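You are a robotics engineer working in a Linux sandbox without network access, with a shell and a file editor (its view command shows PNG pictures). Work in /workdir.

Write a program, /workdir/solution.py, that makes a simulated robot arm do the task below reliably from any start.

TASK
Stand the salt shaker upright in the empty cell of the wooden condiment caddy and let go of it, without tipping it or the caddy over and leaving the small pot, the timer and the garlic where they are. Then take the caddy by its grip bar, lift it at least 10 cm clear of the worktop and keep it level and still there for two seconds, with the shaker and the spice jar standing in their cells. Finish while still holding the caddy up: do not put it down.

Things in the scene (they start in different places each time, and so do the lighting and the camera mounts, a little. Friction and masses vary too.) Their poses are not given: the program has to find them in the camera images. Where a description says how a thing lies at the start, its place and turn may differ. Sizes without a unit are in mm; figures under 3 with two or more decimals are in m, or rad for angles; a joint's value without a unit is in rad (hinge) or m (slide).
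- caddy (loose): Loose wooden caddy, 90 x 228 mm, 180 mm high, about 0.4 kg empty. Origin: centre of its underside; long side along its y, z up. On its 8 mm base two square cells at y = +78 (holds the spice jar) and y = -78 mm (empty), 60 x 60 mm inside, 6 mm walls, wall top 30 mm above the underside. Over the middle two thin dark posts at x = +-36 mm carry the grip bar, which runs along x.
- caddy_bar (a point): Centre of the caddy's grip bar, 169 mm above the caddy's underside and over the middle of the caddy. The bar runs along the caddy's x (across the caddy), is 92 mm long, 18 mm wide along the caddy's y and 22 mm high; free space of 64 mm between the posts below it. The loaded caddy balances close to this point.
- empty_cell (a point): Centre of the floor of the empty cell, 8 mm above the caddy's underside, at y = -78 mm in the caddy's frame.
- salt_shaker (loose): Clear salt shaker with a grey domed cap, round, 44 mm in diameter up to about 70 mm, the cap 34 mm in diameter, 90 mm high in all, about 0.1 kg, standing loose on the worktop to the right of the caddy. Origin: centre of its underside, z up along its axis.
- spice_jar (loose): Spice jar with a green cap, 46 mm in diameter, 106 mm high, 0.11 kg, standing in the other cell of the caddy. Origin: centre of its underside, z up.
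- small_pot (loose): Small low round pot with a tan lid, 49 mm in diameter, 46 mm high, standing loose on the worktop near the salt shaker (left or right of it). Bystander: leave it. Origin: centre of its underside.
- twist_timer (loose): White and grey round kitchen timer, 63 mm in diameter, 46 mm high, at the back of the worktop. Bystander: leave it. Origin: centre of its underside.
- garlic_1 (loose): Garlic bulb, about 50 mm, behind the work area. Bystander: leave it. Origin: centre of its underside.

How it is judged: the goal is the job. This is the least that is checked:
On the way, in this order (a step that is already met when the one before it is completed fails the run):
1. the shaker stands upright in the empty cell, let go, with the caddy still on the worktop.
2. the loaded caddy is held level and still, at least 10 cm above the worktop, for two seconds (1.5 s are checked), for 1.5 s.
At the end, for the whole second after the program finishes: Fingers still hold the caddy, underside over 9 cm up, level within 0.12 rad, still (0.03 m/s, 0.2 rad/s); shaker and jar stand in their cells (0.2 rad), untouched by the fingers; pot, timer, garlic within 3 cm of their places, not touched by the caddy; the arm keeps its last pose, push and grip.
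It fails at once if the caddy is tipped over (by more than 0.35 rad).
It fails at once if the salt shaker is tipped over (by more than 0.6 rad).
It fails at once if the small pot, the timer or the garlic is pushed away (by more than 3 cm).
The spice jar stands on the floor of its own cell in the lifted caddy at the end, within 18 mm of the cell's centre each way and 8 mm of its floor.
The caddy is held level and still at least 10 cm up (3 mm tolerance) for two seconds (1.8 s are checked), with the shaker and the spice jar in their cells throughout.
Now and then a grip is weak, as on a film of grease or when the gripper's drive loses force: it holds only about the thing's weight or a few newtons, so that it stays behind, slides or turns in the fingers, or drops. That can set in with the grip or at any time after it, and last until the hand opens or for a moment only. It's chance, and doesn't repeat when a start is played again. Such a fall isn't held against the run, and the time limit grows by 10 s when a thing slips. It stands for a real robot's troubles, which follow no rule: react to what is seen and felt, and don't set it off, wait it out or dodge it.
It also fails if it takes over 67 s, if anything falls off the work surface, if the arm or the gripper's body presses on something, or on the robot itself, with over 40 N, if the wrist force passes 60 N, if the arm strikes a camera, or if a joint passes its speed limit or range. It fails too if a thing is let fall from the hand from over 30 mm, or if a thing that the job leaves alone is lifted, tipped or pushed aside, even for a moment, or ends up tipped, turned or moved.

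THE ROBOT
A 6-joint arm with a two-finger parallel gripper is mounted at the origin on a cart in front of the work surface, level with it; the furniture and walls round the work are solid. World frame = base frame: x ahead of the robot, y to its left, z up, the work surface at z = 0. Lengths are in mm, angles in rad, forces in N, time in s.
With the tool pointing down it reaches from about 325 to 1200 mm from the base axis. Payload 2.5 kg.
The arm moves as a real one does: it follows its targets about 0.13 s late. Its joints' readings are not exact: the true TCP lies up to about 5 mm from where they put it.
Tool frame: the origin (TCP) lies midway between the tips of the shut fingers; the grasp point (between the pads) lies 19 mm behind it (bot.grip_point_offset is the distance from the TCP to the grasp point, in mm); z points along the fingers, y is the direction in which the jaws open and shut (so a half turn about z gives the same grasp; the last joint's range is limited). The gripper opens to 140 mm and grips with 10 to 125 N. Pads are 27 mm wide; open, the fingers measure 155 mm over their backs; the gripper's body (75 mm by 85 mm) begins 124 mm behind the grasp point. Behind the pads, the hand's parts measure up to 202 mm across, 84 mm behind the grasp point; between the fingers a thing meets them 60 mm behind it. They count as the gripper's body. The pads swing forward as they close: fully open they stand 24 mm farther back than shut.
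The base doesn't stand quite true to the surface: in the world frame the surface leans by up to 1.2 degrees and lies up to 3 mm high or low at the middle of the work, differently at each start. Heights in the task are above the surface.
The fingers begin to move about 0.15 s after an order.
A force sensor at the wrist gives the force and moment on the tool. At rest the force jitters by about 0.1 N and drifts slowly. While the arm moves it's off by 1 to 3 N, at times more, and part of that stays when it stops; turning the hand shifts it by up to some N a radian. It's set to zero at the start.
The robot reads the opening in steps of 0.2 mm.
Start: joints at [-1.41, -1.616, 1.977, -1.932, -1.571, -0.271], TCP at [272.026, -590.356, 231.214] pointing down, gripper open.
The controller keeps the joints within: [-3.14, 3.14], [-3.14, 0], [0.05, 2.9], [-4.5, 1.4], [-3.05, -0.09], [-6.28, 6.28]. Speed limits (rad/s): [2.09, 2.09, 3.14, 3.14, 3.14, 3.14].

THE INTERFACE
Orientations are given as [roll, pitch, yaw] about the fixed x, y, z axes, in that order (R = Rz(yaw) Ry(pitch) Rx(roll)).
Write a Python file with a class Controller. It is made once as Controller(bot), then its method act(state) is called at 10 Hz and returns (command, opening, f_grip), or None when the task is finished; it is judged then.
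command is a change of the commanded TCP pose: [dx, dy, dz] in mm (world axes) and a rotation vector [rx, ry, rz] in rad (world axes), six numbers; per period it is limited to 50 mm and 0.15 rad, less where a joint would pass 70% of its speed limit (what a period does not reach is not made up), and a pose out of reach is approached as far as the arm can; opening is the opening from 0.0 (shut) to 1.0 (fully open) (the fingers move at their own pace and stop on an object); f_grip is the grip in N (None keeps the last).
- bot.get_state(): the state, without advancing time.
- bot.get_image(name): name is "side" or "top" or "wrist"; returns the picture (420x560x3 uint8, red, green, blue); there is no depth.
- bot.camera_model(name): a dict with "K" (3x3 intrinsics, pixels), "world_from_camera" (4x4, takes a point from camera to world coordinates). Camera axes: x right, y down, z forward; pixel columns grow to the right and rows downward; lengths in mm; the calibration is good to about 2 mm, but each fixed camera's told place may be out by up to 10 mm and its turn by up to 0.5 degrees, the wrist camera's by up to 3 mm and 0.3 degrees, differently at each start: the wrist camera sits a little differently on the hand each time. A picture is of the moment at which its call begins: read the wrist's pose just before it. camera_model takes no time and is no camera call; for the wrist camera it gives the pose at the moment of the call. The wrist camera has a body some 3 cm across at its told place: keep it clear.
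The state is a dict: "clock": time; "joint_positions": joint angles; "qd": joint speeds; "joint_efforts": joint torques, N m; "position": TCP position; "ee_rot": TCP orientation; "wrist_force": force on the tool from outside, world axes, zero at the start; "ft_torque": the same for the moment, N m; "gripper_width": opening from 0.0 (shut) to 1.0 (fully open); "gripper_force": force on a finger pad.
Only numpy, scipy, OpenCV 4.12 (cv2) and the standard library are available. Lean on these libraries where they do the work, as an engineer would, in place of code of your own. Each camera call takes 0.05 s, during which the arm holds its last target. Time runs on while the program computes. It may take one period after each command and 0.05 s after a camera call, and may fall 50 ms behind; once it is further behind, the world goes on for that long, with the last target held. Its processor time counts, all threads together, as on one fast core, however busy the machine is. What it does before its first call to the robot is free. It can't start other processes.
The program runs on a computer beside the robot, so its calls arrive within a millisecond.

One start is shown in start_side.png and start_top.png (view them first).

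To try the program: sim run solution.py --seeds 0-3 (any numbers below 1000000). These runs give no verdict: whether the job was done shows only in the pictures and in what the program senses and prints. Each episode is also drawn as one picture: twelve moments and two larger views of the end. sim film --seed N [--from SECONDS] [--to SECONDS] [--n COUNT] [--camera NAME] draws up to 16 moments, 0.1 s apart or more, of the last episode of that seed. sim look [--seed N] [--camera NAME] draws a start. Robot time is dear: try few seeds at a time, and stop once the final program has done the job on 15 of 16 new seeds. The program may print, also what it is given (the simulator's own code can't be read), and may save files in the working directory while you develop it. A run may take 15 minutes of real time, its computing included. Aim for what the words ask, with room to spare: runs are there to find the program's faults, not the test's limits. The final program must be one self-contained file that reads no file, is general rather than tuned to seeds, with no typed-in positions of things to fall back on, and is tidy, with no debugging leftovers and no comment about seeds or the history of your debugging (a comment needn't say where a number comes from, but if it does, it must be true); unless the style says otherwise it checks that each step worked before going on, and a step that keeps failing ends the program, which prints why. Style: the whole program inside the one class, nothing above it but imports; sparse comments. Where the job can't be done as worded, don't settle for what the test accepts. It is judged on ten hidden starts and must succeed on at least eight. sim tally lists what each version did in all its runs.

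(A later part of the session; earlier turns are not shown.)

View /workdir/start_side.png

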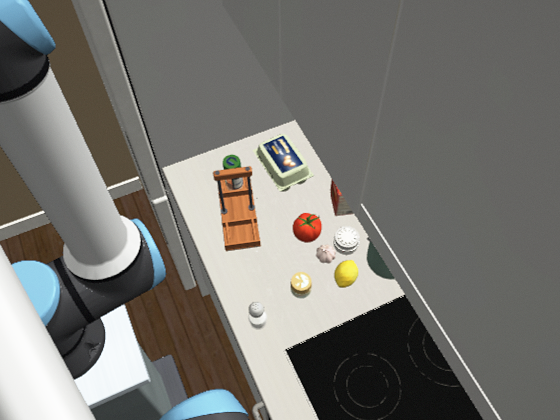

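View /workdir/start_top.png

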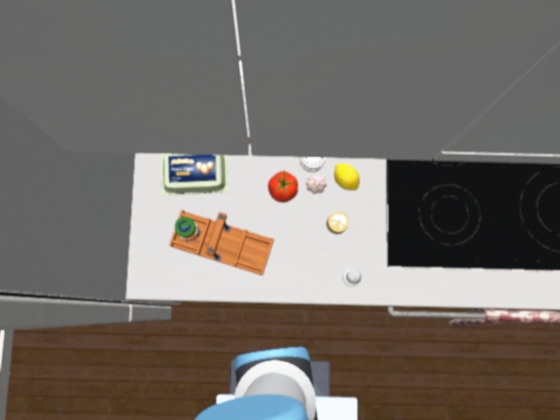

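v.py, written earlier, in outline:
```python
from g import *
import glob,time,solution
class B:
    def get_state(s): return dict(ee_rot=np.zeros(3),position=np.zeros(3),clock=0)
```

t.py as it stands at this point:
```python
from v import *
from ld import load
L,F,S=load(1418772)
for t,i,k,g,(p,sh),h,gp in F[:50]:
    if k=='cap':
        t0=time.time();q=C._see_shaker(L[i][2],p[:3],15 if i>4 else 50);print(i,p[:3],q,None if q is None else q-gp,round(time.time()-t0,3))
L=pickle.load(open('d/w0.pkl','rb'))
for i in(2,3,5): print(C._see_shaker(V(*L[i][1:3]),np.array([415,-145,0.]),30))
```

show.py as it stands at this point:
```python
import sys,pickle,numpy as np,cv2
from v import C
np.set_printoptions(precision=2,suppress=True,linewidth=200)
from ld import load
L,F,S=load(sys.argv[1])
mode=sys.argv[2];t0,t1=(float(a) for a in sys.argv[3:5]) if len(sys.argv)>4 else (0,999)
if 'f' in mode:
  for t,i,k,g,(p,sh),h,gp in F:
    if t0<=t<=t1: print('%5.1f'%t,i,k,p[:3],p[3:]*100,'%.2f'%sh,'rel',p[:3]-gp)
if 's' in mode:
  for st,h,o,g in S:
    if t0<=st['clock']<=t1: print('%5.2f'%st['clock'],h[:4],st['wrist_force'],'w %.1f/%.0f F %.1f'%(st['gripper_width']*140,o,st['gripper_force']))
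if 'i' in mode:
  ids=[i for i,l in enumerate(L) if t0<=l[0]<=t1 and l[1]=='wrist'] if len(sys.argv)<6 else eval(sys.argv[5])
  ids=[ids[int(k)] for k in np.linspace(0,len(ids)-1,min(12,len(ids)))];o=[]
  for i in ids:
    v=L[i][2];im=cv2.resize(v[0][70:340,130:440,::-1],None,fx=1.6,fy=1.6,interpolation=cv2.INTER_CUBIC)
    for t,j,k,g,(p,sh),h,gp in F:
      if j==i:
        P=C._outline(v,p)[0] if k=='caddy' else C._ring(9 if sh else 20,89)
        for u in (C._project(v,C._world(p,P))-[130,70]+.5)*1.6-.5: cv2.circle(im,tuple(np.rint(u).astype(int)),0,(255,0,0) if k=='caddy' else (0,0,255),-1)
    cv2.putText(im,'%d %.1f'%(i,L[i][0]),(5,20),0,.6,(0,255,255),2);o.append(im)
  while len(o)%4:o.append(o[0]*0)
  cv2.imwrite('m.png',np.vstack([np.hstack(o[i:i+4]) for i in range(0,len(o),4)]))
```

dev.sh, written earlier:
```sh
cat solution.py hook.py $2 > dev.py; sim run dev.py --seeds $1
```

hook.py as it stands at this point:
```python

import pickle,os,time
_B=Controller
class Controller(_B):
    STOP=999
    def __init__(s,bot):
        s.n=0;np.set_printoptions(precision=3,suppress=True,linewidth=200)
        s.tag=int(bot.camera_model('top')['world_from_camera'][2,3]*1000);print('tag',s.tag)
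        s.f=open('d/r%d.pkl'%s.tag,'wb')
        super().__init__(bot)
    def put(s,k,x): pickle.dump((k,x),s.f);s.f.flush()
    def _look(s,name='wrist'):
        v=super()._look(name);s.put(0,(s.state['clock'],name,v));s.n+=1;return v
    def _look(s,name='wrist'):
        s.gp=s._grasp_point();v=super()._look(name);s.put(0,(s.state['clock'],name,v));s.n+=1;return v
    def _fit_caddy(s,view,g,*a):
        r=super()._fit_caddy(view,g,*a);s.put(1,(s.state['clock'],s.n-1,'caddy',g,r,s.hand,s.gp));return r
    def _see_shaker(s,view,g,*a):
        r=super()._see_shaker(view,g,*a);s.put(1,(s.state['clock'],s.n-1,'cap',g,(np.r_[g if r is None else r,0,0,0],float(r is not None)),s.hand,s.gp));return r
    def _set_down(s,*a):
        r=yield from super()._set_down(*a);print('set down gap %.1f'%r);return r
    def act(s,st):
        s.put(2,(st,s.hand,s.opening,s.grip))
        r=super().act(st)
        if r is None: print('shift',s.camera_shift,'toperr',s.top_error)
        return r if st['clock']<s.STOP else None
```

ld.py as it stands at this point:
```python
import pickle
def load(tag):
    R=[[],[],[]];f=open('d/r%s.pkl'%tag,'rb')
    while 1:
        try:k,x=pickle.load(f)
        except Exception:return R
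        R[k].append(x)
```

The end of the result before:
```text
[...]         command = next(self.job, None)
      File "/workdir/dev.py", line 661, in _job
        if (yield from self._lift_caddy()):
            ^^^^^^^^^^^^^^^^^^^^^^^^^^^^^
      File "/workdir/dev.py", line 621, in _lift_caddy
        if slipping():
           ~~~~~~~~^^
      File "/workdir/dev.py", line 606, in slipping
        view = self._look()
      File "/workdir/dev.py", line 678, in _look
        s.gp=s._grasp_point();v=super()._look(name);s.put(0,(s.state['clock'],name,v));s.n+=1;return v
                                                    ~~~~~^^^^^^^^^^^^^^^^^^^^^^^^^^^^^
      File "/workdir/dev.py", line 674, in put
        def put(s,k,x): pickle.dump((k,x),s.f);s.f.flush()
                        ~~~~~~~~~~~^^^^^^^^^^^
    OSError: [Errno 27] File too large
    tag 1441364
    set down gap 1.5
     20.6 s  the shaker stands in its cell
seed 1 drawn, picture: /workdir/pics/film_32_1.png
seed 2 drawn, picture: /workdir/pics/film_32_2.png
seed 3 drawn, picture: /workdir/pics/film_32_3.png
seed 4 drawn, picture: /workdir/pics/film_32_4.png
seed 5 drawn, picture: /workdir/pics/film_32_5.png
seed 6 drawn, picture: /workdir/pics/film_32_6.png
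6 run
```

```bash
cd /workdir; cat > summ.py <<'E'
import sys,glob,numpy as np
from ld import load
np.set_printoptions(precision=2,suppress=True,linewidth=200)
for tag in sys.argv[1:]:
    L,F,S=load(tag)
    cap=[f for f in F if f[2]=='cap'];cad=[f for f in F if f[2]=='caddy']
    ld=[f for f in cap if f[5][2]>200 or abs(f[5][2]-138)<12 and f[0]>16]
    print(tag,'caddy',cad[1][4][0][[0,1,2,5]],'cap miss %d/%d'%(sum(f[4][1]==0 for f in cap),len(cap)),'first',cap[0][4][0][:3],'held',cap[1][4][0][:3]-cap[1][6],'shares',np.array([f[4][1] for f in cad[:5]]),'min %.2f'%min(f[4][1] for f in cad))
    from v import C
    c=cad[2];k=[f for f in cap if f[1]==c[1]]
    if k: print('    in cell',C._in_caddy_frame(c[4][0],k[0][4][0][:3])-C.CELL,'jar',C._jar_offset(L[cad[-1][1]][2],cad[-1][4][0]).round(1),C._jar_offset(L[cad[3][1]][2],cad[3][4][0]).round(1),'caddy moved',cad[2][4][0][:3]-cad[1][4][0][:3])
E
python3 summ.py 1411665 1440005 1428571 1408504 1434733 1441364
sed -i "s/s.put(0,(s.state\['clock'\],name,v))/s.put(0,(s.state['clock'],name,(cv2.imencode('.jpg',v[0],[1,97])[1],v[1])))/" hook.py
sed -i "s/        R\[k\].append(x)/        if k==0 and x[2][0].ndim<3:\n            import cv2;x=x[:2]+((cv2.imdecode(x[2][0],1),x[2][1]),)\n        R[k].append(x)/" ld.py; sh dev.sh 10-17
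```

View /workdir/pics/film_32_1.png

```text
1411665 caddy [507.2  154.77  -3.37   0.22] cap miss 0/73 first [ 484.12 -173.98   -0.57] held [  3.26  -0.88 -53.32] shares [0.89 0.81 0.64 0.82 0.48] min 0.44
    in cell [ 3.135 -1.351  1.374] jar 1.8 1.6 caddy moved [ 0.052 -0.083  0.63 ]
1440005 caddy [452.749 181.8    -5.237  -0.151] cap miss 0/74 first [ 545.402 -144.062   -8.195] held [ -0.368   0.259 -51.784] shares [0.866 0.771 0.707 0.825 0.512] min 0.48
    in cell [ 0.106  0.402 -0.475] jar 0.7 0.7 caddy moved [-0.066 -0.125  1.316]
1428571 caddy [442.981 131.064  -6.949   0.135] cap miss 0/68 first [ 522.947 -121.057   -6.265] held [  0.711  -0.302 -51.324] shares [0.864 0.696 0.553 0.792 0.472] min 0.45
    in cell [ 0.413 -0.18   0.514] jar 2.8 2.2 caddy moved [ 0.132 -0.123 -0.025]
1408504 caddy [447.84  217.907  -2.695  -0.167] cap miss 0/67 first [544.204  47.585  -2.608] held [  0.226  -0.601 -51.313] shares [0.882 0.757 0.671 0.801 0.463] min 0.39
    in cell [ 1.157 -1.044 -0.593] jar 2.8 1.3 caddy moved [ 0.013 -0.183  0.7  ]
1434733 caddy [478.604 221.593  -3.978  -0.372] cap miss 0/74 first [ 513.604 -178.368  -10.197] held [  2.42   -0.459 -50.908] shares [0.848 0.751 0.709 0.852 0.503] min 0.46
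    in cell [0.997 0.193 0.585] jar 3.6 3.4 caddy moved [ 0.009 -0.294  1.706]
1441364 caddy [509.677 174.465   0.592   0.102] cap miss 0/74 first [ 514.828 -172.626    1.99 ] held [ -1.83    0.427 -52.508] shares [0.826 0.749 0.664 0.823 0.486] min 0.49
    in cell [-0.316  0.379 -0.027] jar 2.7 2.7 caddy moved [ 0.032 -0.047  1.104]
seed 10: ran (34.35 s)
  peaks (forces smoothed over 0.04 s; joint_speed as a share of its limit): {'wrist_N': 9.09, 'joint_speed': 0.49}
  printed:
    tag 1443984
    set down gap 0.9
     21.2 s  the shaker stands in its cell
     33.0 s  holding the loaded caddy 134 mm up, 0.020 rad off level
    shift [-1.017  0.     0.   ] toperr [-0.513 -1.979 -1.796]
seed 11: ran (31.3 s)
  peaks (forces smoothed over 0.04 s; joint_speed as a share of its limit): {'wrist_N': 18.94, 'joint_speed': 0.52}
  printed:
    tag 1403079
    set down gap 2.3
     17.9 s  the shaker stands in its cell
     29.9 s  holding the loaded caddy 134 mm up, 0.005 rad off level
    shift [2.111 0.    0.   ] toperr [ 13.96    1.674 -11.473]
seed 12: ran (32.65 s)
  peaks (forces smoothed over 0.04 s; joint_speed as a share of its limit): {'wrist_N': 18.02, 'joint_speed': 0.51}
  printed:
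    tag 1435225
    set down gap 2.5
     19.4 s  the shaker stands in its cell
     31.3 s  holding the loaded caddy 134 mm up, 0.010 rad off level
    shift [0.626 0.    0.   ] toperr [-1.283 -3.993 -5.476]
seed 13: ran (30.3 s)
  peaks (forces smoothed over 0.04 s; joint_speed as a share of its limit): {'wrist_N': 18.69, 'joint_speed': 0.46}
  printed:
    tag 1420569
    set down gap 1.8
     17.2 s  the shaker stands in its cell
     28.9 s  holding the loaded caddy 134 mm up, 0.014 rad off level
    shift [2.737 0.    0.   ] toperr [-12.722  -3.133  -1.943]
seed 14: ran (30.0 s)
  peaks (forces smoothed over 0.04 s; joint_speed as a share of its limit): {'wrist_N': 16.71, 'joint_speed': 0.48}
  printed:
    tag 1405818
    set down gap 1.1
     17.3 s  the shaker stands in its cell
     28.6 s  holding the loaded caddy 134 mm up, 0.006 rad off level
    shift [1.408 0.    0.   ] toperr [ 3.237 -7.541 -6.797]
seed 15: ran (32.6 s)
  peaks (forces smoothed over 0.04 s; joint_speed as a share of its limit): {'wrist_N': 10.87, 'joint_speed': 0.48}
  printed:
    tag 1404748
    set down gap 0.9
     19.3 s  the shaker stands in its cell
     31.2 s  holding the loaded caddy 134 mm up, 0.013 rad off level
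    shift [-1.877  0.     0.   ] toperr [-0.948 -2.169 -3.218]
seed 16: ran (31.3 s)
  peaks (forces smoothed over 0.04 s; joint_speed as a share of its limit): {'wrist_N': 19.58, 'joint_speed': 0.5}
  printed:
    tag 1443043
    set down gap -0.0
     17.9 s  the shaker stands in its cell
     29.9 s  holding the loaded caddy 134 mm up, 0.011 rad off level
    shift [0.547 0.    0.   ] toperr [ 7.702  9.208 -1.147]
seed 17: ran (31.3 s)
  peaks (forces smoothed over 0.04 s; joint_speed as a share of its limit): {'wrist_N': 13.36, 'joint_speed': 0.47}
  printed:
    tag 1404768
    set down gap 2.6
     18.1 s  the shaker stands in its cell
     29.9 s  holding the loaded caddy 134 mm up, 0.013 rad off level
    shift [0.704 0.    0.   ] toperr [11.672 -1.598 -0.956]
seed 10 drawn, picture: /workdir/pics/film_40_10.png
seed 11 drawn, picture: /workdir/pics/film_40_11.png
seed 12 drawn, picture: /workdir/pics/film_40_12.png
seed 13 drawn, picture: /workdir/pics/film_40_13.png
seed 14 drawn, picture: /workdir/pics/film_40_14.png
seed 15 drawn, picture: /workdir/pics/film_40_15.png
seed 16 drawn, picture: /workdir/pics/film_40_16.png
seed 17 drawn, picture: /workdir/pics/film_40_17.png
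8 run
```

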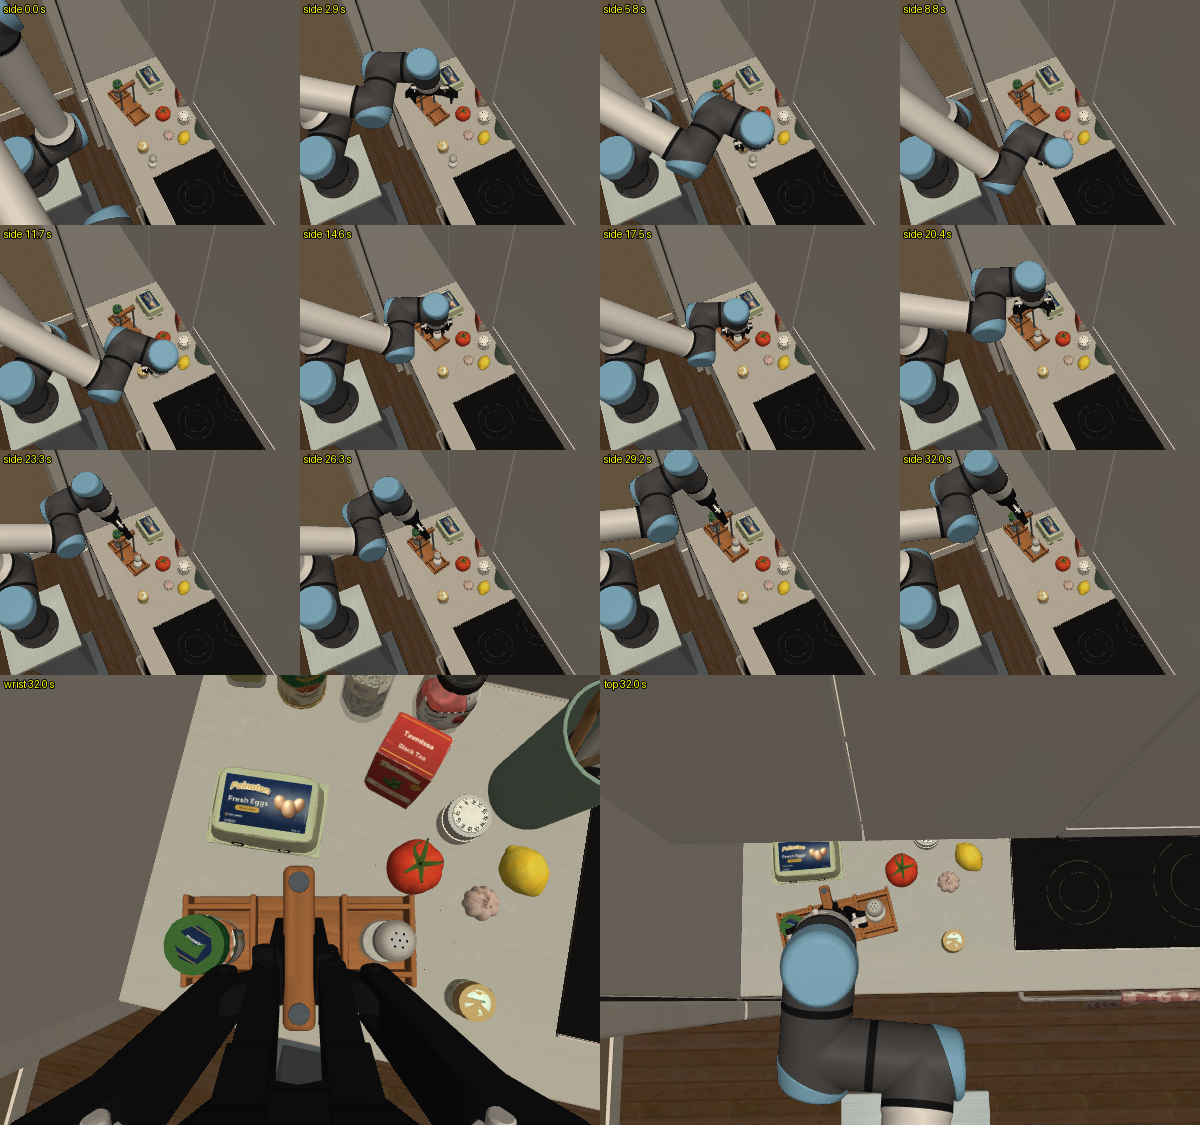

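```bash
cd /workdir; python3 summ.py 1443984 1403079 1435225 1420569 1405818 1404748 1443043 1404768; cat > t.py <<'E'
from v import *
from ld import load
o=[]
for tag in '1411665 1434733 1441364 1440005 1443984 1403079 1435225 1420569 1405818 1404748 1443043 1404768'.split():
  L,F,S=load(tag);r=[]
  cad=[f for f in F if f[2]=='caddy']
  for i in (2,3,cad[3][1]-1):
    view=L[i][2];st=[s[0] for s in S if s[0]['clock']<=L[i][0]][-1]
    tool=np.r_[st['position'],st['ee_rot']];grey=view[0].astype(np.float32).max(2);steps=np.arange(-13,13.1,.25)
    for side in(-1,1):
      tip=C._world(tool,np.array([[x,side*70,-24] for x in range(-8,9,2)]));p=C._project(view,tip)
      g=p[:,None]+steps[:,None]*[-side,0];pr=cv2.remap(grey,g.astype(np.float32),None,1).mean(0);r.append(-side*steps[np.argmax(pr>pr[0]+12)])
  cap=[f for f in F if f[2]=='cap'];h=cap[1][5][3];d=cap[1][4][0][:3]-cap[1][6]
  print(tag,r,'held tool xy',np.array([d[0]*np.cos(h)+d[1]*np.sin(h),d[0]*np.sin(h)-d[1]*np.cos(h)]))
  o.append(cv2.resize(L[cap[1][1]][2][0][200:310,230:340,::-1],None,fx=3,fy=3,interpolation=cv2.INTER_CUBIC))
cv2.imwrite('m.png',np.vstack([np.hstack(o[i:i+4]) for i in range(0,12,4)]))
E
python3 t.py
```

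View /workdir/m.png

```text
1443984 caddy [452.88 204.61  -1.8   -0.08] cap miss 0/77 first [ 488.99 -105.02   -4.91] held [  0.98  -2.56 -50.44] shares [0.87 0.78 0.69 0.8  0.48] min 0.44
    in cell [ 1.471 -3.573 -0.127] jar 3.5 2.8 caddy moved [ 0.201 -0.398  0.599]
1403079 caddy [442.328 181.003 -11.473  -0.472] cap miss 0/66 first [424.641 -66.123  -7.309] held [  0.378  -0.41  -52.053] shares [0.764 0.694 0.639 0.809 0.459] min 0.42
    in cell [ 1.732  0.172 -1.844] jar 2.2 2.5 caddy moved [-0.52   0.055  1.198]
1435225 caddy [442.481 217.343  -5.476  -0.119] cap miss 0/71 first [ 438.111 -133.951   -1.27 ] held [  1.319  -0.065 -50.698] shares [0.836 0.769 0.661 0.729 0.456] min 0.42
    in cell [ 1.247 -0.156 -1.011] jar 3.2 2.5 caddy moved [ 0.344 -0.434  0.556]
1420569 caddy [512.541 184.44   -1.943  -0.057] cap miss 0/62 first [519.289  13.489  -1.258] held [ -1.432   0.277 -51.174] shares [0.875 0.783 0.7   0.815 0.495] min 0.49
    in cell [ 0.01   0.818 -0.211] jar 2.6 3.0 caddy moved [-0.214 -0.503  0.709]
1405818 caddy [448.352 207.003  -6.797   0.223] cap miss 0/62 first [524.271  39.609  -3.791] held [ -1.143   0.574 -51.975] shares [0.855 0.753 0.555 0.8   0.511] min 0.46
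    in cell [-1.058  5.764 -0.785] jar 0.9 1.0 caddy moved [ 0.184 -0.207  1.603]
1404748 caddy [470.011 199.983  -3.218  -0.2  ] cap miss 0/70 first [ 406.583 -113.149   -6.341] held [  0.34    1.294 -51.959] shares [0.804 0.795 0.705 0.832 0.494] min 0.45
    in cell [-2.769 -1.046 -0.187] jar 4.6 3.5 caddy moved [0.339 0.122 0.755]
1443043 caddy [465.805 199.483  -1.147  -0.257] cap miss 0/66 first [480.844  -5.669  -0.483] held [ -0.514   0.399 -50.53 ] shares [0.888 0.749 0.674 0.808 0.492] min 0.43
    in cell [-0.079  0.279 -0.157] jar 4.8 4.1 caddy moved [-0.182 -0.165  0.293]
1404768 caddy [510.45  142.085  -0.956  -0.068] cap miss 0/66 first [ 511.296 -142.389   -3.651] held [  0.979  -0.056 -51.674] shares [0.803 0.745 0.716 0.817 0.497] min 0.49
    in cell [ 1.639 -0.449  0.232] jar 2.2 2.5 caddy moved [-0.262 -0.035  1.289]
1411665 [np.float64(-4.25), np.float64(0.5), np.float64(-2.5), np.float64(2.25), np.float64(-2.5), np.float64(2.25)] held tool xy [0.02 3.38]
1434733 [np.float64(1.75), np.float64(4.75), np.float64(-1.5), np.float64(1.5), np.float64(-2.25), np.float64(1.25)] held tool xy [0.205 2.454]
1441364 [np.float64(-0.5), np.float64(6.75), np.float64(-3.75), np.float64(3.5), np.float64(-3.75), np.float64(3.5)] held tool xy [-0.078 -1.877]
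1440005 [np.float64(1.5), np.float64(4.75), np.float64(-1.75), np.float64(1.5), np.float64(-2.5), np.float64(1.5)] held tool xy [ 0.151 -0.424]
1443984 [np.float64(-2.5), np.float64(-0.0), np.float64(-1.25), np.float64(1.25), np.float64(-1.75), np.float64(1.25)] held tool xy [1.691 2.154]
1403079 [np.float64(3.0), np.float64(5.5), np.float64(-1.5), np.float64(1.25), np.float64(-2.25), np.float64(0.75)] held tool xy [0.025 0.557]
1435225 [np.float64(-1.75), np.float64(4.5), np.float64(-3.25), np.float64(3.25), np.float64(-3.75), np.float64(3.0)] held tool xy [0.291 1.288]
1420569 [np.float64(1.5), np.float64(7.25), np.float64(-3.0), np.float64(3.0), np.float64(-2.75), np.float64(2.75)] held tool xy [-0.116 -1.454]
1405818 [np.float64(0.75), np.float64(4.75), np.float64(-2.0), np.float64(2.0), np.float64(-2.75), np.float64(1.75)] held tool xy [-0.135 -1.272]
1404748 [np.float64(-5.5), np.float64(0.25), np.float64(-2.75), np.float64(2.75), np.float64(-3.5), np.float64(2.75)] held tool xy [ 0.707 -1.135]
1443043 [np.float64(-1.25), np.float64(3.75), np.float64(-2.5), np.float64(2.5), np.float64(-3.25), np.float64(2.5)] held tool xy [ 0.247 -0.602]
1404768 [np.float64(-1.5), np.float64(5.0), np.float64(-3.0), np.float64(3.5), np.float64(-4.0), np.float64(3.0)] held tool xy [0.208 0.958]
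```

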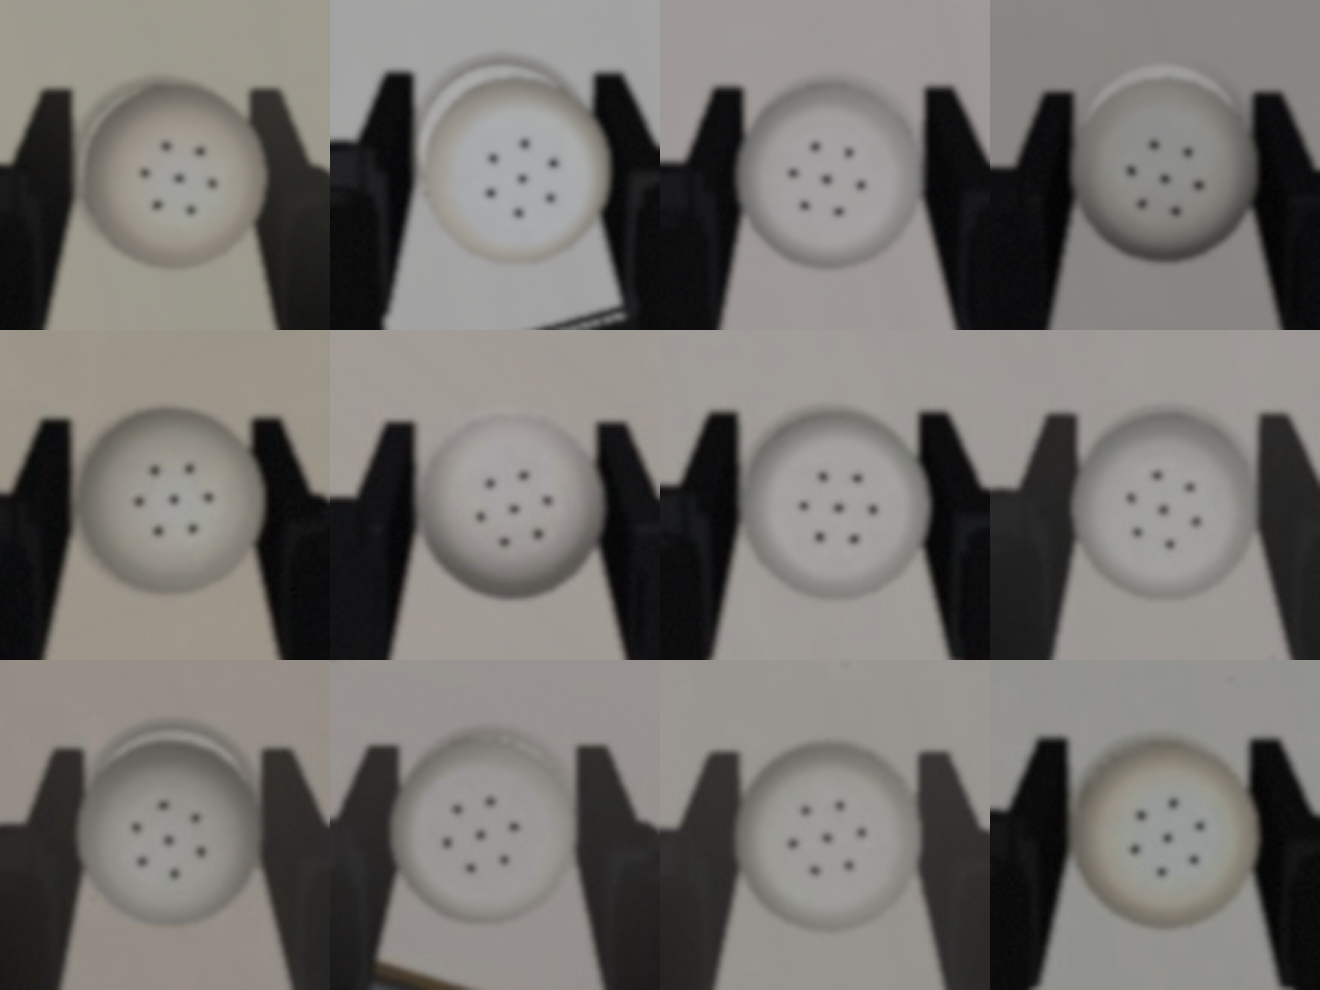

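```bash
cd /workdir; python3 show.py 1405818 fsi 13.5 17.5 | cut -c1-110; python3 show.py 1411665 s 9 11.2; python3 show.py 1443984 f 10 21.5 | awk 'NR%3==0' | cut -c1-100
```

View /workdir/m.png

```text
 13.5 32 cap [468.   130.4   17.99] [0. 0. 0.] 1.00 rel [  2.4   -0.98 -61.76]
 13.7 33 cap [468.   130.39  15.75] [0. 0. 0.] 1.00 rel [  2.39  -0.98 -61.81]
 13.8 34 cap [467.99 130.39  13.61] [0. 0. 0.] 1.00 rel [  2.41  -0.99 -61.78]
 13.9 35 cap [467.99 130.39  11.75] [0. 0. 0.] 1.00 rel [  2.45  -1.02 -61.73]
 14.1 36 cap [467.99 130.4   10.3 ] [0. 0. 0.] 1.00 rel [  2.4   -0.96 -61.77]
 14.2 37 cap [467.99 130.4    9.13] [0. 0. 0.] 1.00 rel [  2.4   -0.96 -61.74]
 14.4 38 cap [467.99 130.4    8.24] [0. 0. 0.] 1.00 rel [  2.39  -0.98 -61.72]
 14.6 39 cap [468.  130.4   7.4] [0. 0. 0.] 1.00 rel [  2.4   -0.97 -61.74]
 14.7 40 cap [468.   130.4    6.65] [0. 0. 0.] 1.00 rel [  2.4   -0.96 -61.68]
 14.8 41 cap [468.   130.39   5.75] [0. 0. 0.] 1.00 rel [  2.4   -0.98 -61.8 ]
 15.0 42 cap [467.99 130.4    5.  ] [0. 0. 0.] 1.00 rel [  2.38  -0.97 -61.74]
 15.2 43 cap [467.99 130.4    4.19] [0. 0. 0.] 1.00 rel [  2.4   -0.98 -61.74]
 15.3 44 cap [467.99 130.41   3.52] [0. 0. 0.] 1.00 rel [  2.42  -0.96 -61.6 ]
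 15.6 45 cap [468.63 130.97   3.16] [0. 0. 0.] 1.00 rel [  2.39  -0.45 -61.44]
 17.3 46 caddy [448.54 206.8   -5.19] [-1.2  -0.63 22.24] 0.56 rel [ -17.18   75.45 -137.37]
 17.3 46 cap [463.36 136.18   2.88] [0. 0. 0.] 1.00 rel [  -2.35    4.84 -129.29]
13.50 [465.68 131.33  77.65   1.3 ] [-0.11  0.19 -0.61] w 36.9/0 F 17.6
13.65 [465.68 131.33  75.45   1.3 ] [-0.1   0.77 -0.22] w 36.9/0 F 17.6
13.80 [465.68 131.33  73.58   1.3 ] [ 0.36  0.18 -0.89] w 36.9/0 F 17.6
13.95 [465.68 131.33  72.11   1.3 ] [ 0.18  0.48 -0.95] w 36.9/0 F 17.6
14.10 [465.68 131.33  70.93   1.3 ] [ 0.62  0.67 -1.15] w 36.9/0 F 17.6
14.25 [465.68 131.33  70.02   1.3 ] [ 0.69  0.76 -0.93] w 36.9/0 F 17.6
14.40 [465.68 131.33  69.22   1.3 ] [ 0.63  0.62 -1.27] w 36.9/0 F 17.6
14.55 [465.68 131.33  68.42   1.3 ] [ 0.09  0.43 -1.32] w 36.9/0 F 17.6
14.70 [465.68 131.33  67.62   1.3 ] [ 0.28  0.06 -0.69] w 36.9/0 F 17.6
14.85 [465.68 131.33  66.82   1.3 ] [ 0.58  0.39 -0.91] w 36.9/0 F 17.6
15.00 [465.68 131.33  66.02   1.3 ] [ 0.14  0.13 -0.73] w 36.9/0 F 17.6
15.15 [465.68 131.33  65.22   1.3 ] [ 0.75  0.01 -0.73] w 36.9/0 F 17.6
15.30 [465.68 131.33  64.42   1.3 ] [ 0.44  0.47 -0.49] w 36.9/0 F 17.7
15.45 [465.68 131.33  63.62   1.3 ] [-3.37  1.67 11.86] w 37.1/0 F 19.3
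15.55 [465.68 131.33  64.71   1.3 ] [-4.81  1.81 15.86] w 37.1/0 F 19.9
15.70 [465.68 131.33  64.71   1.3 ] [0.37 0.4  3.57] w 37.1/45 F 18.1
15.80 [465.68 131.33  64.71   1.3 ] [0.08 0.47 0.06] w 44.4/53 F 0.0
15.90 [465.68 131.33  64.71   1.3 ] [-0.07  0.56  0.07] w 52.5/61 F 0.0
16.00 [465.68 131.33  64.71   1.3 ] [-0.19  0.55  0.11] w 60.4/68 F 0.0
16.10 [465.68 131.33  64.71   1.3 ] [ 0.06  0.48 -0.02] w 67.6/68 F 0.0
16.20 [465.68 131.33  64.71   1.3 ] [0.14 0.45 0.09] w 68.0/68 F 0.0
16.30 [465.68 131.33  64.71   1.3 ] [-0.05  0.33  0.05] w 68.0/68 F 0.0
16.40 [465.68 131.33  68.05   1.3 ] [ 0.07  0.26 -0.59] w 68.0/68 F 0.0
16.50 [465.68 131.33  77.42   1.3 ] [-0.05  0.15 -1.19] w 68.0/68 F 0.0
16.60 [465.68 131.33  90.95   1.3 ] [ 0.3   2.18 -1.23] w 68.0/68 F 0.0
16.70 [465.68 131.33 105.97   1.3 ] [ 1.57  0.05 -1.18] w 68.0/68 F 0.0
16.80 [465.68 131.33 119.51   1.3 ] [-0.52  1.04  0.27] w 68.0/68 F 0.0
16.90 [465.68 131.33 128.87   1.3 ] [ 0.06 -1.07  2.15] w 68.0/68 F 0.0
17.00 [465.68 131.33 132.22   1.3 ] [-0.14  0.14  1.07] w 68.0/68 F 0.0
17.10 [465.68 131.33 132.22   1.3 ] [0.05 0.74 0.75] w 68.0/68 F 0.0
17.20 [465.68 131.33 132.22   1.3 ] [0.27 0.55 0.13] w 68.0/68 F 0.0
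17.30 [465.68 131.33 132.22   1.3 ] [ 0.16  0.69 -0.36] w 68.0/68 F 0.0
17.45 [465.68 131.33 137.31   1.3 ] [ 0.26  0.59 -0.56] w 68.0/68 F 0.0
 9.05 [ 484.12 -173.98   51.43    1.3 ] [-0.72  2.3   0.46] w 43.3/38 F 0.0
 9.15 [ 484.12 -173.98   51.43    1.3 ] [-1.27  2.46  5.58] w 39.9/33 F 14.5
 9.25 [ 484.12 -173.98   51.43    1.3 ] [-1.29  2.68  4.58] w 39.7/0 F 15.6
 9.35 [ 484.12 -173.98   51.43    1.3 ] [-1.42  2.47  4.57] w 39.7/0 F 15.6
 9.45 [ 484.12 -173.98   51.43    1.3 ] [-1.45  2.49  4.71] w 39.7/0 F 15.6
 9.55 [ 484.12 -173.98   51.43    1.3 ] [-1.33  2.62  4.54] w 39.7/0 F 15.6
 9.65 [ 484.12 -173.98   51.43    1.3 ] [-1.34  2.51  4.58] w 39.7/0 F 15.6
 9.80 [ 484.12 -173.98   54.65    1.3 ] [-1.04  1.8  -0.22] w 39.7/0 F 15.8
 9.95 [ 484.12 -173.98   63.67    1.3 ] [-1.03  2.16 -2.34] w 39.7/0 F 15.8
10.10 [ 484.12 -173.98   76.7     1.3 ] [ 0.56  2.3  -2.02] w 39.7/0 F 15.8
10.25 [ 484.12 -173.98   91.16    1.3 ] [-0.36  2.3  -1.08] w 39.7/0 F 15.8
10.40 [ 484.12 -173.98  104.19    1.3 ] [-0.18  2.14 -1.97] w 39.7/0 F 15.8
10.55 [ 484.12 -173.98  113.21    1.3 ] [-0.84  1.39 -1.93] w 39.7/0 F 15.8
10.70 [ 484.12 -173.98  116.43    1.3 ] [-0.87  1.96 -0.2 ] w 39.7/0 F 15.8
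10.85 [ 485.48 -173.18  116.43    1.3 ] [-0.97  2.67 -0.17] w 39.7/0 F 15.8
11.00 [ 489.4  -170.67  116.43    1.3 ] [-0.97  1.44 -0.61] w 39.7/0 F 15.8
11.15 [ 495.45 -166.14  116.43    1.3 ] [-0.9   1.68 -1.3 ] w 39.7/0 F 15.8
 11.2 7 cap [ 489.63 -107.39    0.62] [0. 0. 0.] 1.00 rel [  0.83  -2.45 -50.53]
 11.6 10 cap [ 489.84 -107.52   37.12] [0. 0. 0.] 1.00 rel [  0.82  -2.46 -50.55]
 12.1 13 cap [ 489.85 -107.49   62.65] [0. 0. 0.] 1.00 rel [  0.81  -2.46 -50.54]
 12.5 16 cap [ 491.5  -103.59   63.03] [0. 0. 0.] 1.00 rel [  1.02  -2.4  -50.53]
 12.9 19 cap [494.47 -89.61  62.92] [0. 0. 0.] 1.00 rel [  1.5   -2.13 -50.6 ]
 13.4 22 cap [494.1  -59.7   62.95] [0. 0. 0.] 1.00 rel [  2.03  -1.61 -50.6 ]
 13.8 25 cap [486.8  -12.18  63.07] [0. 0. 0.] 1.00 rel [  2.45  -0.82 -50.48]
 14.3 28 cap [473.18  45.43  62.93] [0. 0. 0.] 1.00 rel [  2.55  -0.02 -50.67]
 14.8 31 cap [458.52  97.13  63.01] [0. 0. 0.] 1.00 rel [  2.49   0.58 -50.6 ]
 15.2 34 cap [452.24 124.33  61.82] [0. 0. 0.] 1.00 rel [  4.74   0.02 -51.78]
 15.8 37 cap [451.23 125.65  61.14] [0. 0. 0.] 1.00 rel [  4.75   0.05 -51.86]
 16.3 40 cap [451.08 125.66  42.24] [0. 0. 0.] 1.00 rel [  4.75   0.07 -51.8 ]
 16.8 43 cap [451.12 125.64  32.32] [0. 0. 0.] 1.00 rel [  4.72   0.06 -51.91]
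 17.2 46 cap [451.13 125.64  25.78] [0. 0. 0.] 1.00 rel [  4.74   0.05 -51.84]
 17.6 49 cap [451.13 125.64  19.18] [0. 0. 0.] 1.00 rel [  4.74   0.06 -51.85]
 18.1 52 cap [451.12 125.65  13.91] [0. 0. 0.] 1.00 rel [  4.74   0.05 -51.82]
 18.6 55 cap [451.12 125.64  11.11] [0. 0. 0.] 1.00 rel [  4.76   0.05 -51.79]
 19.0 58 cap [451.12 125.64   8.68] [0. 0. 0.] 1.00 rel [  4.73   0.06 -51.85]
 21.2 61 caddy [453.08 204.21  -1.2 ] [-0.09  1.67 -8.01] 0.69 rel [   6.56   78.67 -137.31]
```

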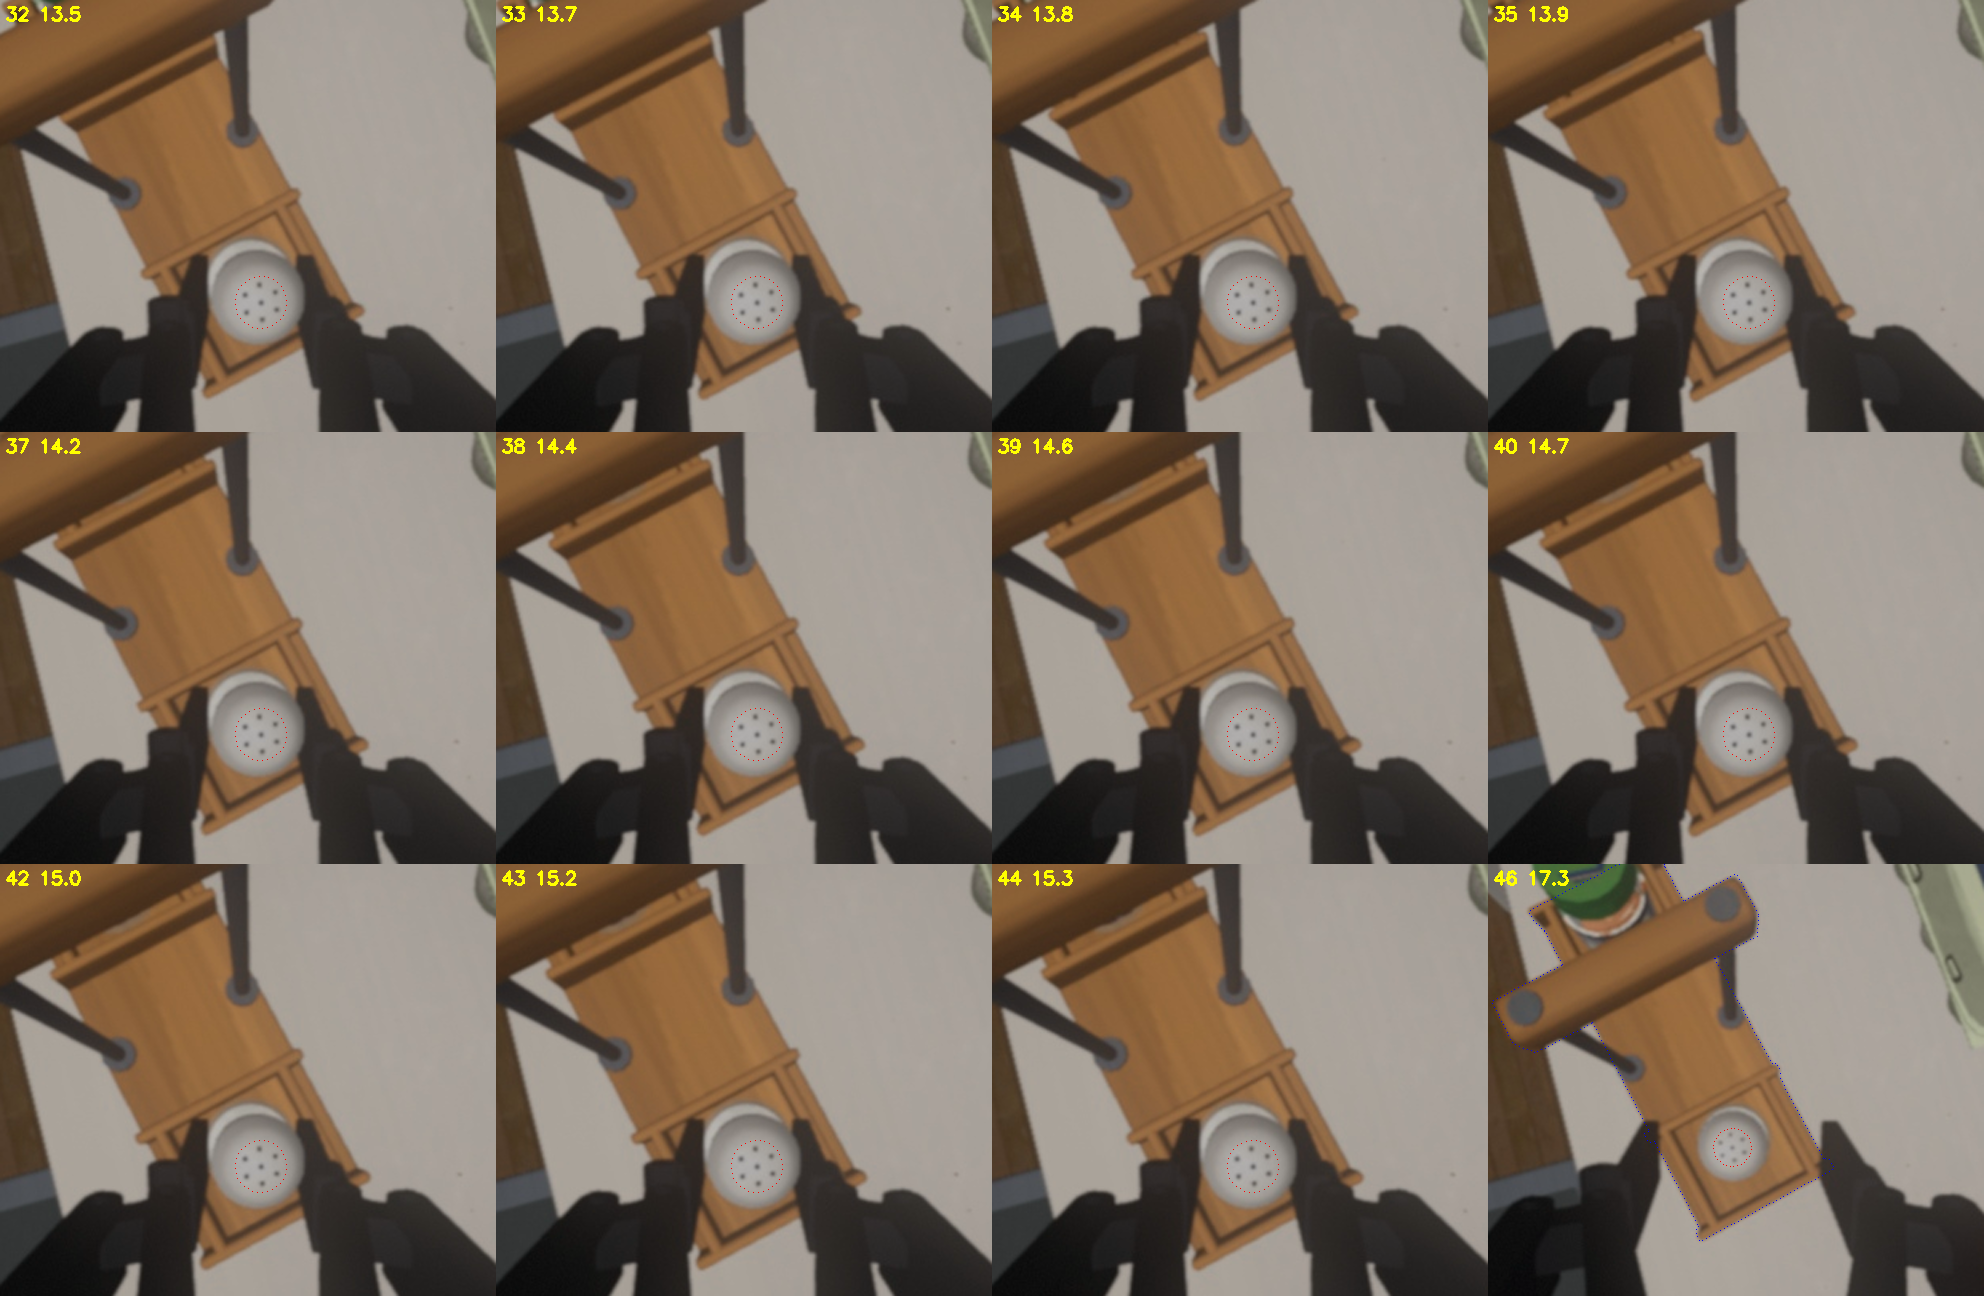

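```bash
cd /workdir; python3 show.py 1405818 fs 8.8 13.4 | cut -c1-110; python3 show.py 1443984 fs 14.6 15.6 | cut -c1-100; cat > t.py <<'E'
import sys,numpy as np
from ld import load
np.set_printoptions(precision=1,suppress=True)
for tag in sys.argv[1:]:
  L,F,S=load(tag);r=[];c=[]
  for f in F:
    d=f[4][0][:3]-f[6];h=f[5][3];d=np.array([d[0]*np.cos(h)+d[1]*np.sin(h),d[0]*np.sin(h)-d[1]*np.cos(h),d[2]])
    if f[2]=='cap' and d[2]>-90:r.append(d)
    if f[2]=='caddy' and -200<d[2]<-150:c.append(d)
  print(tag,r[0],r[-2]-r[0],c[-1]-c[0],min(s[0]['gripper_force'] for s in S[-30:]))
E
python3 t.py 1411665 1434733 1441364 1440005 1443984 1403079 1435225 1420569 1405818 1404748 1443043 1404768 1428571 1408504
```

```text
  9.2 5 cap [523.25  40.18  -3.66] [0. 0. 0.] 1.00 rel [ -1.14   0.57 -51.98]
  9.4 6 cap [523.01  40.12  -3.38] [0. 0. 0.] 1.00 rel [ -1.22   0.49 -52.06]
  9.6 7 cap [522.87  40.19   0.18] [0. 0. 0.] 1.00 rel [ -1.18   0.49 -52.  ]
  9.7 8 cap [522.92  40.16   9.01] [0. 0. 0.] 1.00 rel [ -1.16   0.47 -51.99]
  9.8 9 cap [523.01  40.15  21.91] [0. 0. 0.] 1.00 rel [ -1.18   0.51 -51.82]
 10.0 10 cap [523.08  40.12  35.97] [0. 0. 0.] 1.00 rel [ -1.21   0.5  -51.87]
 10.2 11 cap [523.13  40.09  48.48] [0. 0. 0.] 1.00 rel [ -1.2    0.48 -52.  ]
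 10.3 12 cap [523.15  40.09  57.23] [0. 0. 0.] 1.00 rel [ -1.21   0.51 -51.99]
 10.4 13 cap [522.41  40.48  60.77] [0. 0. 0.] 1.00 rel [ -1.22   0.51 -51.98]
 10.6 14 cap [517.01  43.68  61.21] [0. 0. 0.] 1.00 rel [ -1.2    0.48 -51.94]
 10.8 15 cap [505.18  52.28  60.89] [0. 0. 0.] 1.00 rel [ -1.26   0.39 -52.28]
 10.9 16 cap [490.76  67.1   60.59] [0. 0. 0.] 1.00 rel [ -1.27   0.27 -52.58]
 11.1 17 cap [481.08  86.21  53.26] [0. 0. 0.] 1.00 rel [  1.57  -0.43 -59.91]
 11.2 18 cap [473.44 106.28  51.4 ] [0. 0. 0.] 1.00 rel [  2.37  -1.14 -61.69]
 11.3 19 cap [469.31 122.26  51.5 ] [0. 0. 0.] 1.00 rel [  2.36  -1.   -61.64]
 11.6 20 cap [467.84 129.92  51.32] [0. 0. 0.] 1.00 rel [  2.42  -0.99 -61.78]
 11.8 21 cap [467.95 130.31  51.35] [0. 0. 0.] 1.00 rel [  2.41  -0.99 -61.77]
 12.0 22 cap [468.08 130.37  50.83] [0. 0. 0.] 1.00 rel [  2.41  -0.98 -61.76]
 12.2 23 cap [468.12 130.36  46.67] [0. 0. 0.] 1.00 rel [  2.41  -0.98 -61.84]
 12.3 24 cap [467.98 130.4   39.64] [0. 0. 0.] 1.00 rel [  2.39  -0.99 -61.77]
 12.4 25 cap [467.95 130.41  34.5 ] [0. 0. 0.] 1.00 rel [  2.42  -1.02 -61.78]
 12.6 26 cap [467.97 130.4   31.35] [0. 0. 0.] 1.00 rel [  2.4   -0.98 -61.74]
 12.8 27 cap [467.99 130.4   28.99] [0. 0. 0.] 1.00 rel [  2.4   -0.98 -61.75]
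 12.9 28 cap [468.  130.4  26.8] [0. 0. 0.] 1.00 rel [  2.39  -0.96 -61.75]
 13.1 29 cap [468.   130.39  24.56] [0. 0. 0.] 1.00 rel [  2.42  -0.97 -61.77]
 13.2 30 cap [468.   130.4   22.43] [0. 0. 0.] 1.00 rel [  2.4   -0.98 -61.71]
 13.3 31 cap [468.   130.4   20.22] [0. 0. 0.] 1.00 rel [  2.42  -0.97 -61.71]
 8.85 [524.27  39.61  48.21   1.  ] [-0.78  0.61  3.39] w 39.9/0 F 15.6
 8.95 [524.27  39.61  48.21   1.  ] [-0.64  0.77  3.4 ] w 39.9/0 F 15.6
 9.05 [524.27  39.61  48.21   1.  ] [-0.86  0.58  3.22] w 39.9/0 F 15.6
 9.15 [524.27  39.61  48.21   1.  ] [-0.81  0.42  3.29] w 39.9/0 F 15.6
 9.25 [524.27  39.61  48.21   1.  ] [-0.69  0.62  3.32] w 39.9/0 F 15.6
 9.40 [524.27  39.61  51.43   1.  ] [-0.23  0.18 -1.59] w 39.9/0 F 15.6
 9.55 [524.27  39.61  60.45   1.  ] [ 0.26  0.68 -1.72] w 39.9/0 F 15.6
 9.70 [524.27  39.61  73.48   1.  ] [ 0.49  0.53 -2.09] w 39.9/0 F 15.6
 9.85 [524.27  39.61  87.94   1.  ] [ 0.89  0.36 -3.54] w 39.9/0 F 15.6
10.00 [524.27  39.61 100.97   1.  ] [ 0.38  0.24 -2.11] w 39.9/0 F 15.6
10.15 [524.27  39.61 109.99   1.  ] [ 0.49  0.01 -1.35] w 39.9/0 F 15.6
10.30 [524.27  39.61 113.21   1.  ] [ 0.53  0.83 -1.13] w 39.9/0 F 15.6
10.45 [519.48  42.25 113.21   1.01] [ 0.18  0.04 -1.28] w 39.9/0 F 15.6
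10.60 [507.09  50.71 113.21   1.06] [ 1.59 -1.17 -0.48] w 39.9/0 F 15.6
10.75 [491.92  65.64 113.21   1.12] [ 2.75 -0.23 -2.04] w 39.9/0 F 15.6
10.90 [478.84  85.98 113.21   1.18] [0.2  0.26 0.28] w 39.9/0 F 15.6
11.05 [470.45 107.7  113.21   1.24] [ 1.74  0.5  -1.23] w 37.1/0 F 20.2
11.20 [466.53 124.62 113.21   1.29] [ 0.03 -0.46 -1.56] w 36.9/0 F 17.6
11.35 [465.5  131.02 113.21   1.3 ] [ 0.94  0.24 -0.05] w 36.9/0 F 17.6
11.50 [465.5  131.02 113.21   1.3 ] [-0.25  0.8  -0.85] w 36.9/0 F 17.6
11.60 [465.5  131.02 113.21   1.3 ] [ 0.45  0.44 -0.59] w 36.9/0 F 17.6
11.75 [465.68 131.33 113.21   1.3 ] [ 0.27  0.02 -0.72] w 36.9/0 F 17.6
11.85 [465.68 131.33 113.21   1.3 ] [ 0.43  0.2  -1.01] w 36.9/0 F 17.6
12.00 [465.68 131.33 109.21   1.3 ] [0.15 0.11 0.09] w 36.9/0 F 17.6
12.15 [465.68 131.33 101.21   1.3 ] [-0.    0.49  0.19] w 36.9/0 F 17.6
12.30 [465.68 131.33  96.16   1.3 ] [ 0.99  0.71 -0.27] w 36.9/0 F 17.6
12.45 [465.68 131.33  93.05   1.3 ] [ 0.45  0.48 -0.73] w 36.9/0 F 17.6
12.60 [465.68 131.33  90.85   1.3 ] [ 0.37  0.57 -0.66] w 36.9/0 F 17.6
12.75 [465.68 131.33  88.65   1.3 ] [ 0.79  0.81 -0.74] w 36.9/0 F 17.6
12.90 [465.68 131.33  86.45   1.3 ] [ 0.23  1.24 -0.33] w 36.9/0 F 17.6
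13.05 [465.68 131.33  84.25   1.3 ] [-0.24  0.73 -1.08] w 36.9/0 F 17.6
13.20 [465.68 131.33  82.05   1.3 ] [ 0.22  1.05 -0.55] w 36.9/0 F 17.6
13.35 [465.68 131.33  79.85   1.3 ] [-0.08  0.56 -0.8 ] w 36.9/0 F 17.6
 14.6 30 cap [463.08  81.72  63.04] [0. 0. 0.] 1.00 rel [  2.54   0.41 -50.55]
 14.8 31 cap [458.52  97.13  63.01] [0. 0. 0.] 1.00 rel [  2.49   0.58 -50.6 ]
 14.9 32 cap [454.68 109.86  63.1 ] [0. 0. 0.] 1.00 rel [  2.47   0.73 -50.5 ]
 15.1 33 cap [451.74 119.35  63.13] [0. 0. 0.] 1.00 rel [  2.43   0.83 -50.46]
 15.2 34 cap [452.24 124.33  61.82] [0. 0. 0.] 1.00 rel [  4.74   0.02 -51.78]
 15.4 35 cap [451.45 126.86  61.88] [0. 0. 0.] 1.00 rel [  4.75   0.06 -51.72]
14.60 [455.97  96.74 113.64   1.17] [ 2.2  -1.96 -2.36] w 40.7/0 F 15.8
14.75 [452.14 109.46 113.64   1.23] [ 0.3  -0.78 -1.22] w 40.7/0 F 15.8
14.90 [449.22 118.96 113.64   1.27] [ 1.66 -0.21 -2.3 ] w 40.7/0 F 15.8
15.05 [447.4  124.84 113.64   1.29] [ 1.53 -0.23 -0.92] w 40.7/0 F 15.8
15.20 [446.78 126.83 113.64   1.3 ] [ 0.8  -0.04 -0.81] w 40.0/0 F 16.4
15.35 [446.78 126.83 113.64   1.3 ] [ 0.78 -0.43 -1.11] w 40.0/0 F 16.4
15.45 [446.78 126.83 113.64   1.3 ] [ 0.72 -0.64 -1.05] w 40.0/0 F 16.4
15.60 [446.48 125.58 113.64   1.3 ] [ 0.92 -0.59 -1.2 ] w 40.0/0 F 16.4
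1411665 [  0.    3.4 -53.3] [-0.2  0.1 -0.2] [-0.4  0.5  0. ] 87.62041938274706
1434733 [  0.2   2.5 -50.9] [0.2 0.  0.6] [-0.2  1.4  0.3] 87.5651368553963
1441364 [ -0.1  -1.9 -52.5] [ 0.   0.  -0.1] [-0.4  0.7 -0.2] 87.61023756357645
1440005 [  0.2  -0.4 -51.8] [-0.2  0.1 -0.2] [-0.4  1.3  0. ] 87.60331471171071
1443984 [  1.7   2.2 -50.4] [-0.4  2.3 -1.4] [-0.4  0.9 -0.3] 87.58823147807561
1403079 [  0.    0.6 -52.1] [ 1.1  0.4 -4.3] [-0.4  0.3  0. ] 87.61011155905038
1435225 [  0.3   1.3 -50.7] [ 0.1  0.  -0.1] [-0.4 -0.2  0.4] 87.62962735521114
1420569 [ -0.1  -1.5 -51.2] [-0.  -0.  -0.4] [-0.4  0.6  0.2] 87.64590743863309
1405818 [ -0.1  -1.3 -52. ] [-0.1  3.9 -9.6] [-0.2 -0.2 -0.3] 87.62814772911952
1404748 [  0.7  -1.1 -52. ] [0.1 0.  0.3] [-0.3  1.2  0.4] 87.67371873321281
1443043 [  0.2  -0.6 -50.5] [-0.1  0.1 -0.1] [-0.4 -0.3  0.5] 87.65427901105568
1404768 [  0.2   1.  -51.7] [ 0.2 -0.   0.7] [-0.3  1.5 -0.2] 87.66222461089455
1428571 [  0.2   0.7 -51.3] [ 0.3 -0.1  0. ] [-0.4  0.4 -0.3] 87.6401613366312
1408504 [ -0.    0.6 -51.3] [ 0.2 -0.  -0. ] [-0.5 -0.1 -0.2] 87.56415193311113
```

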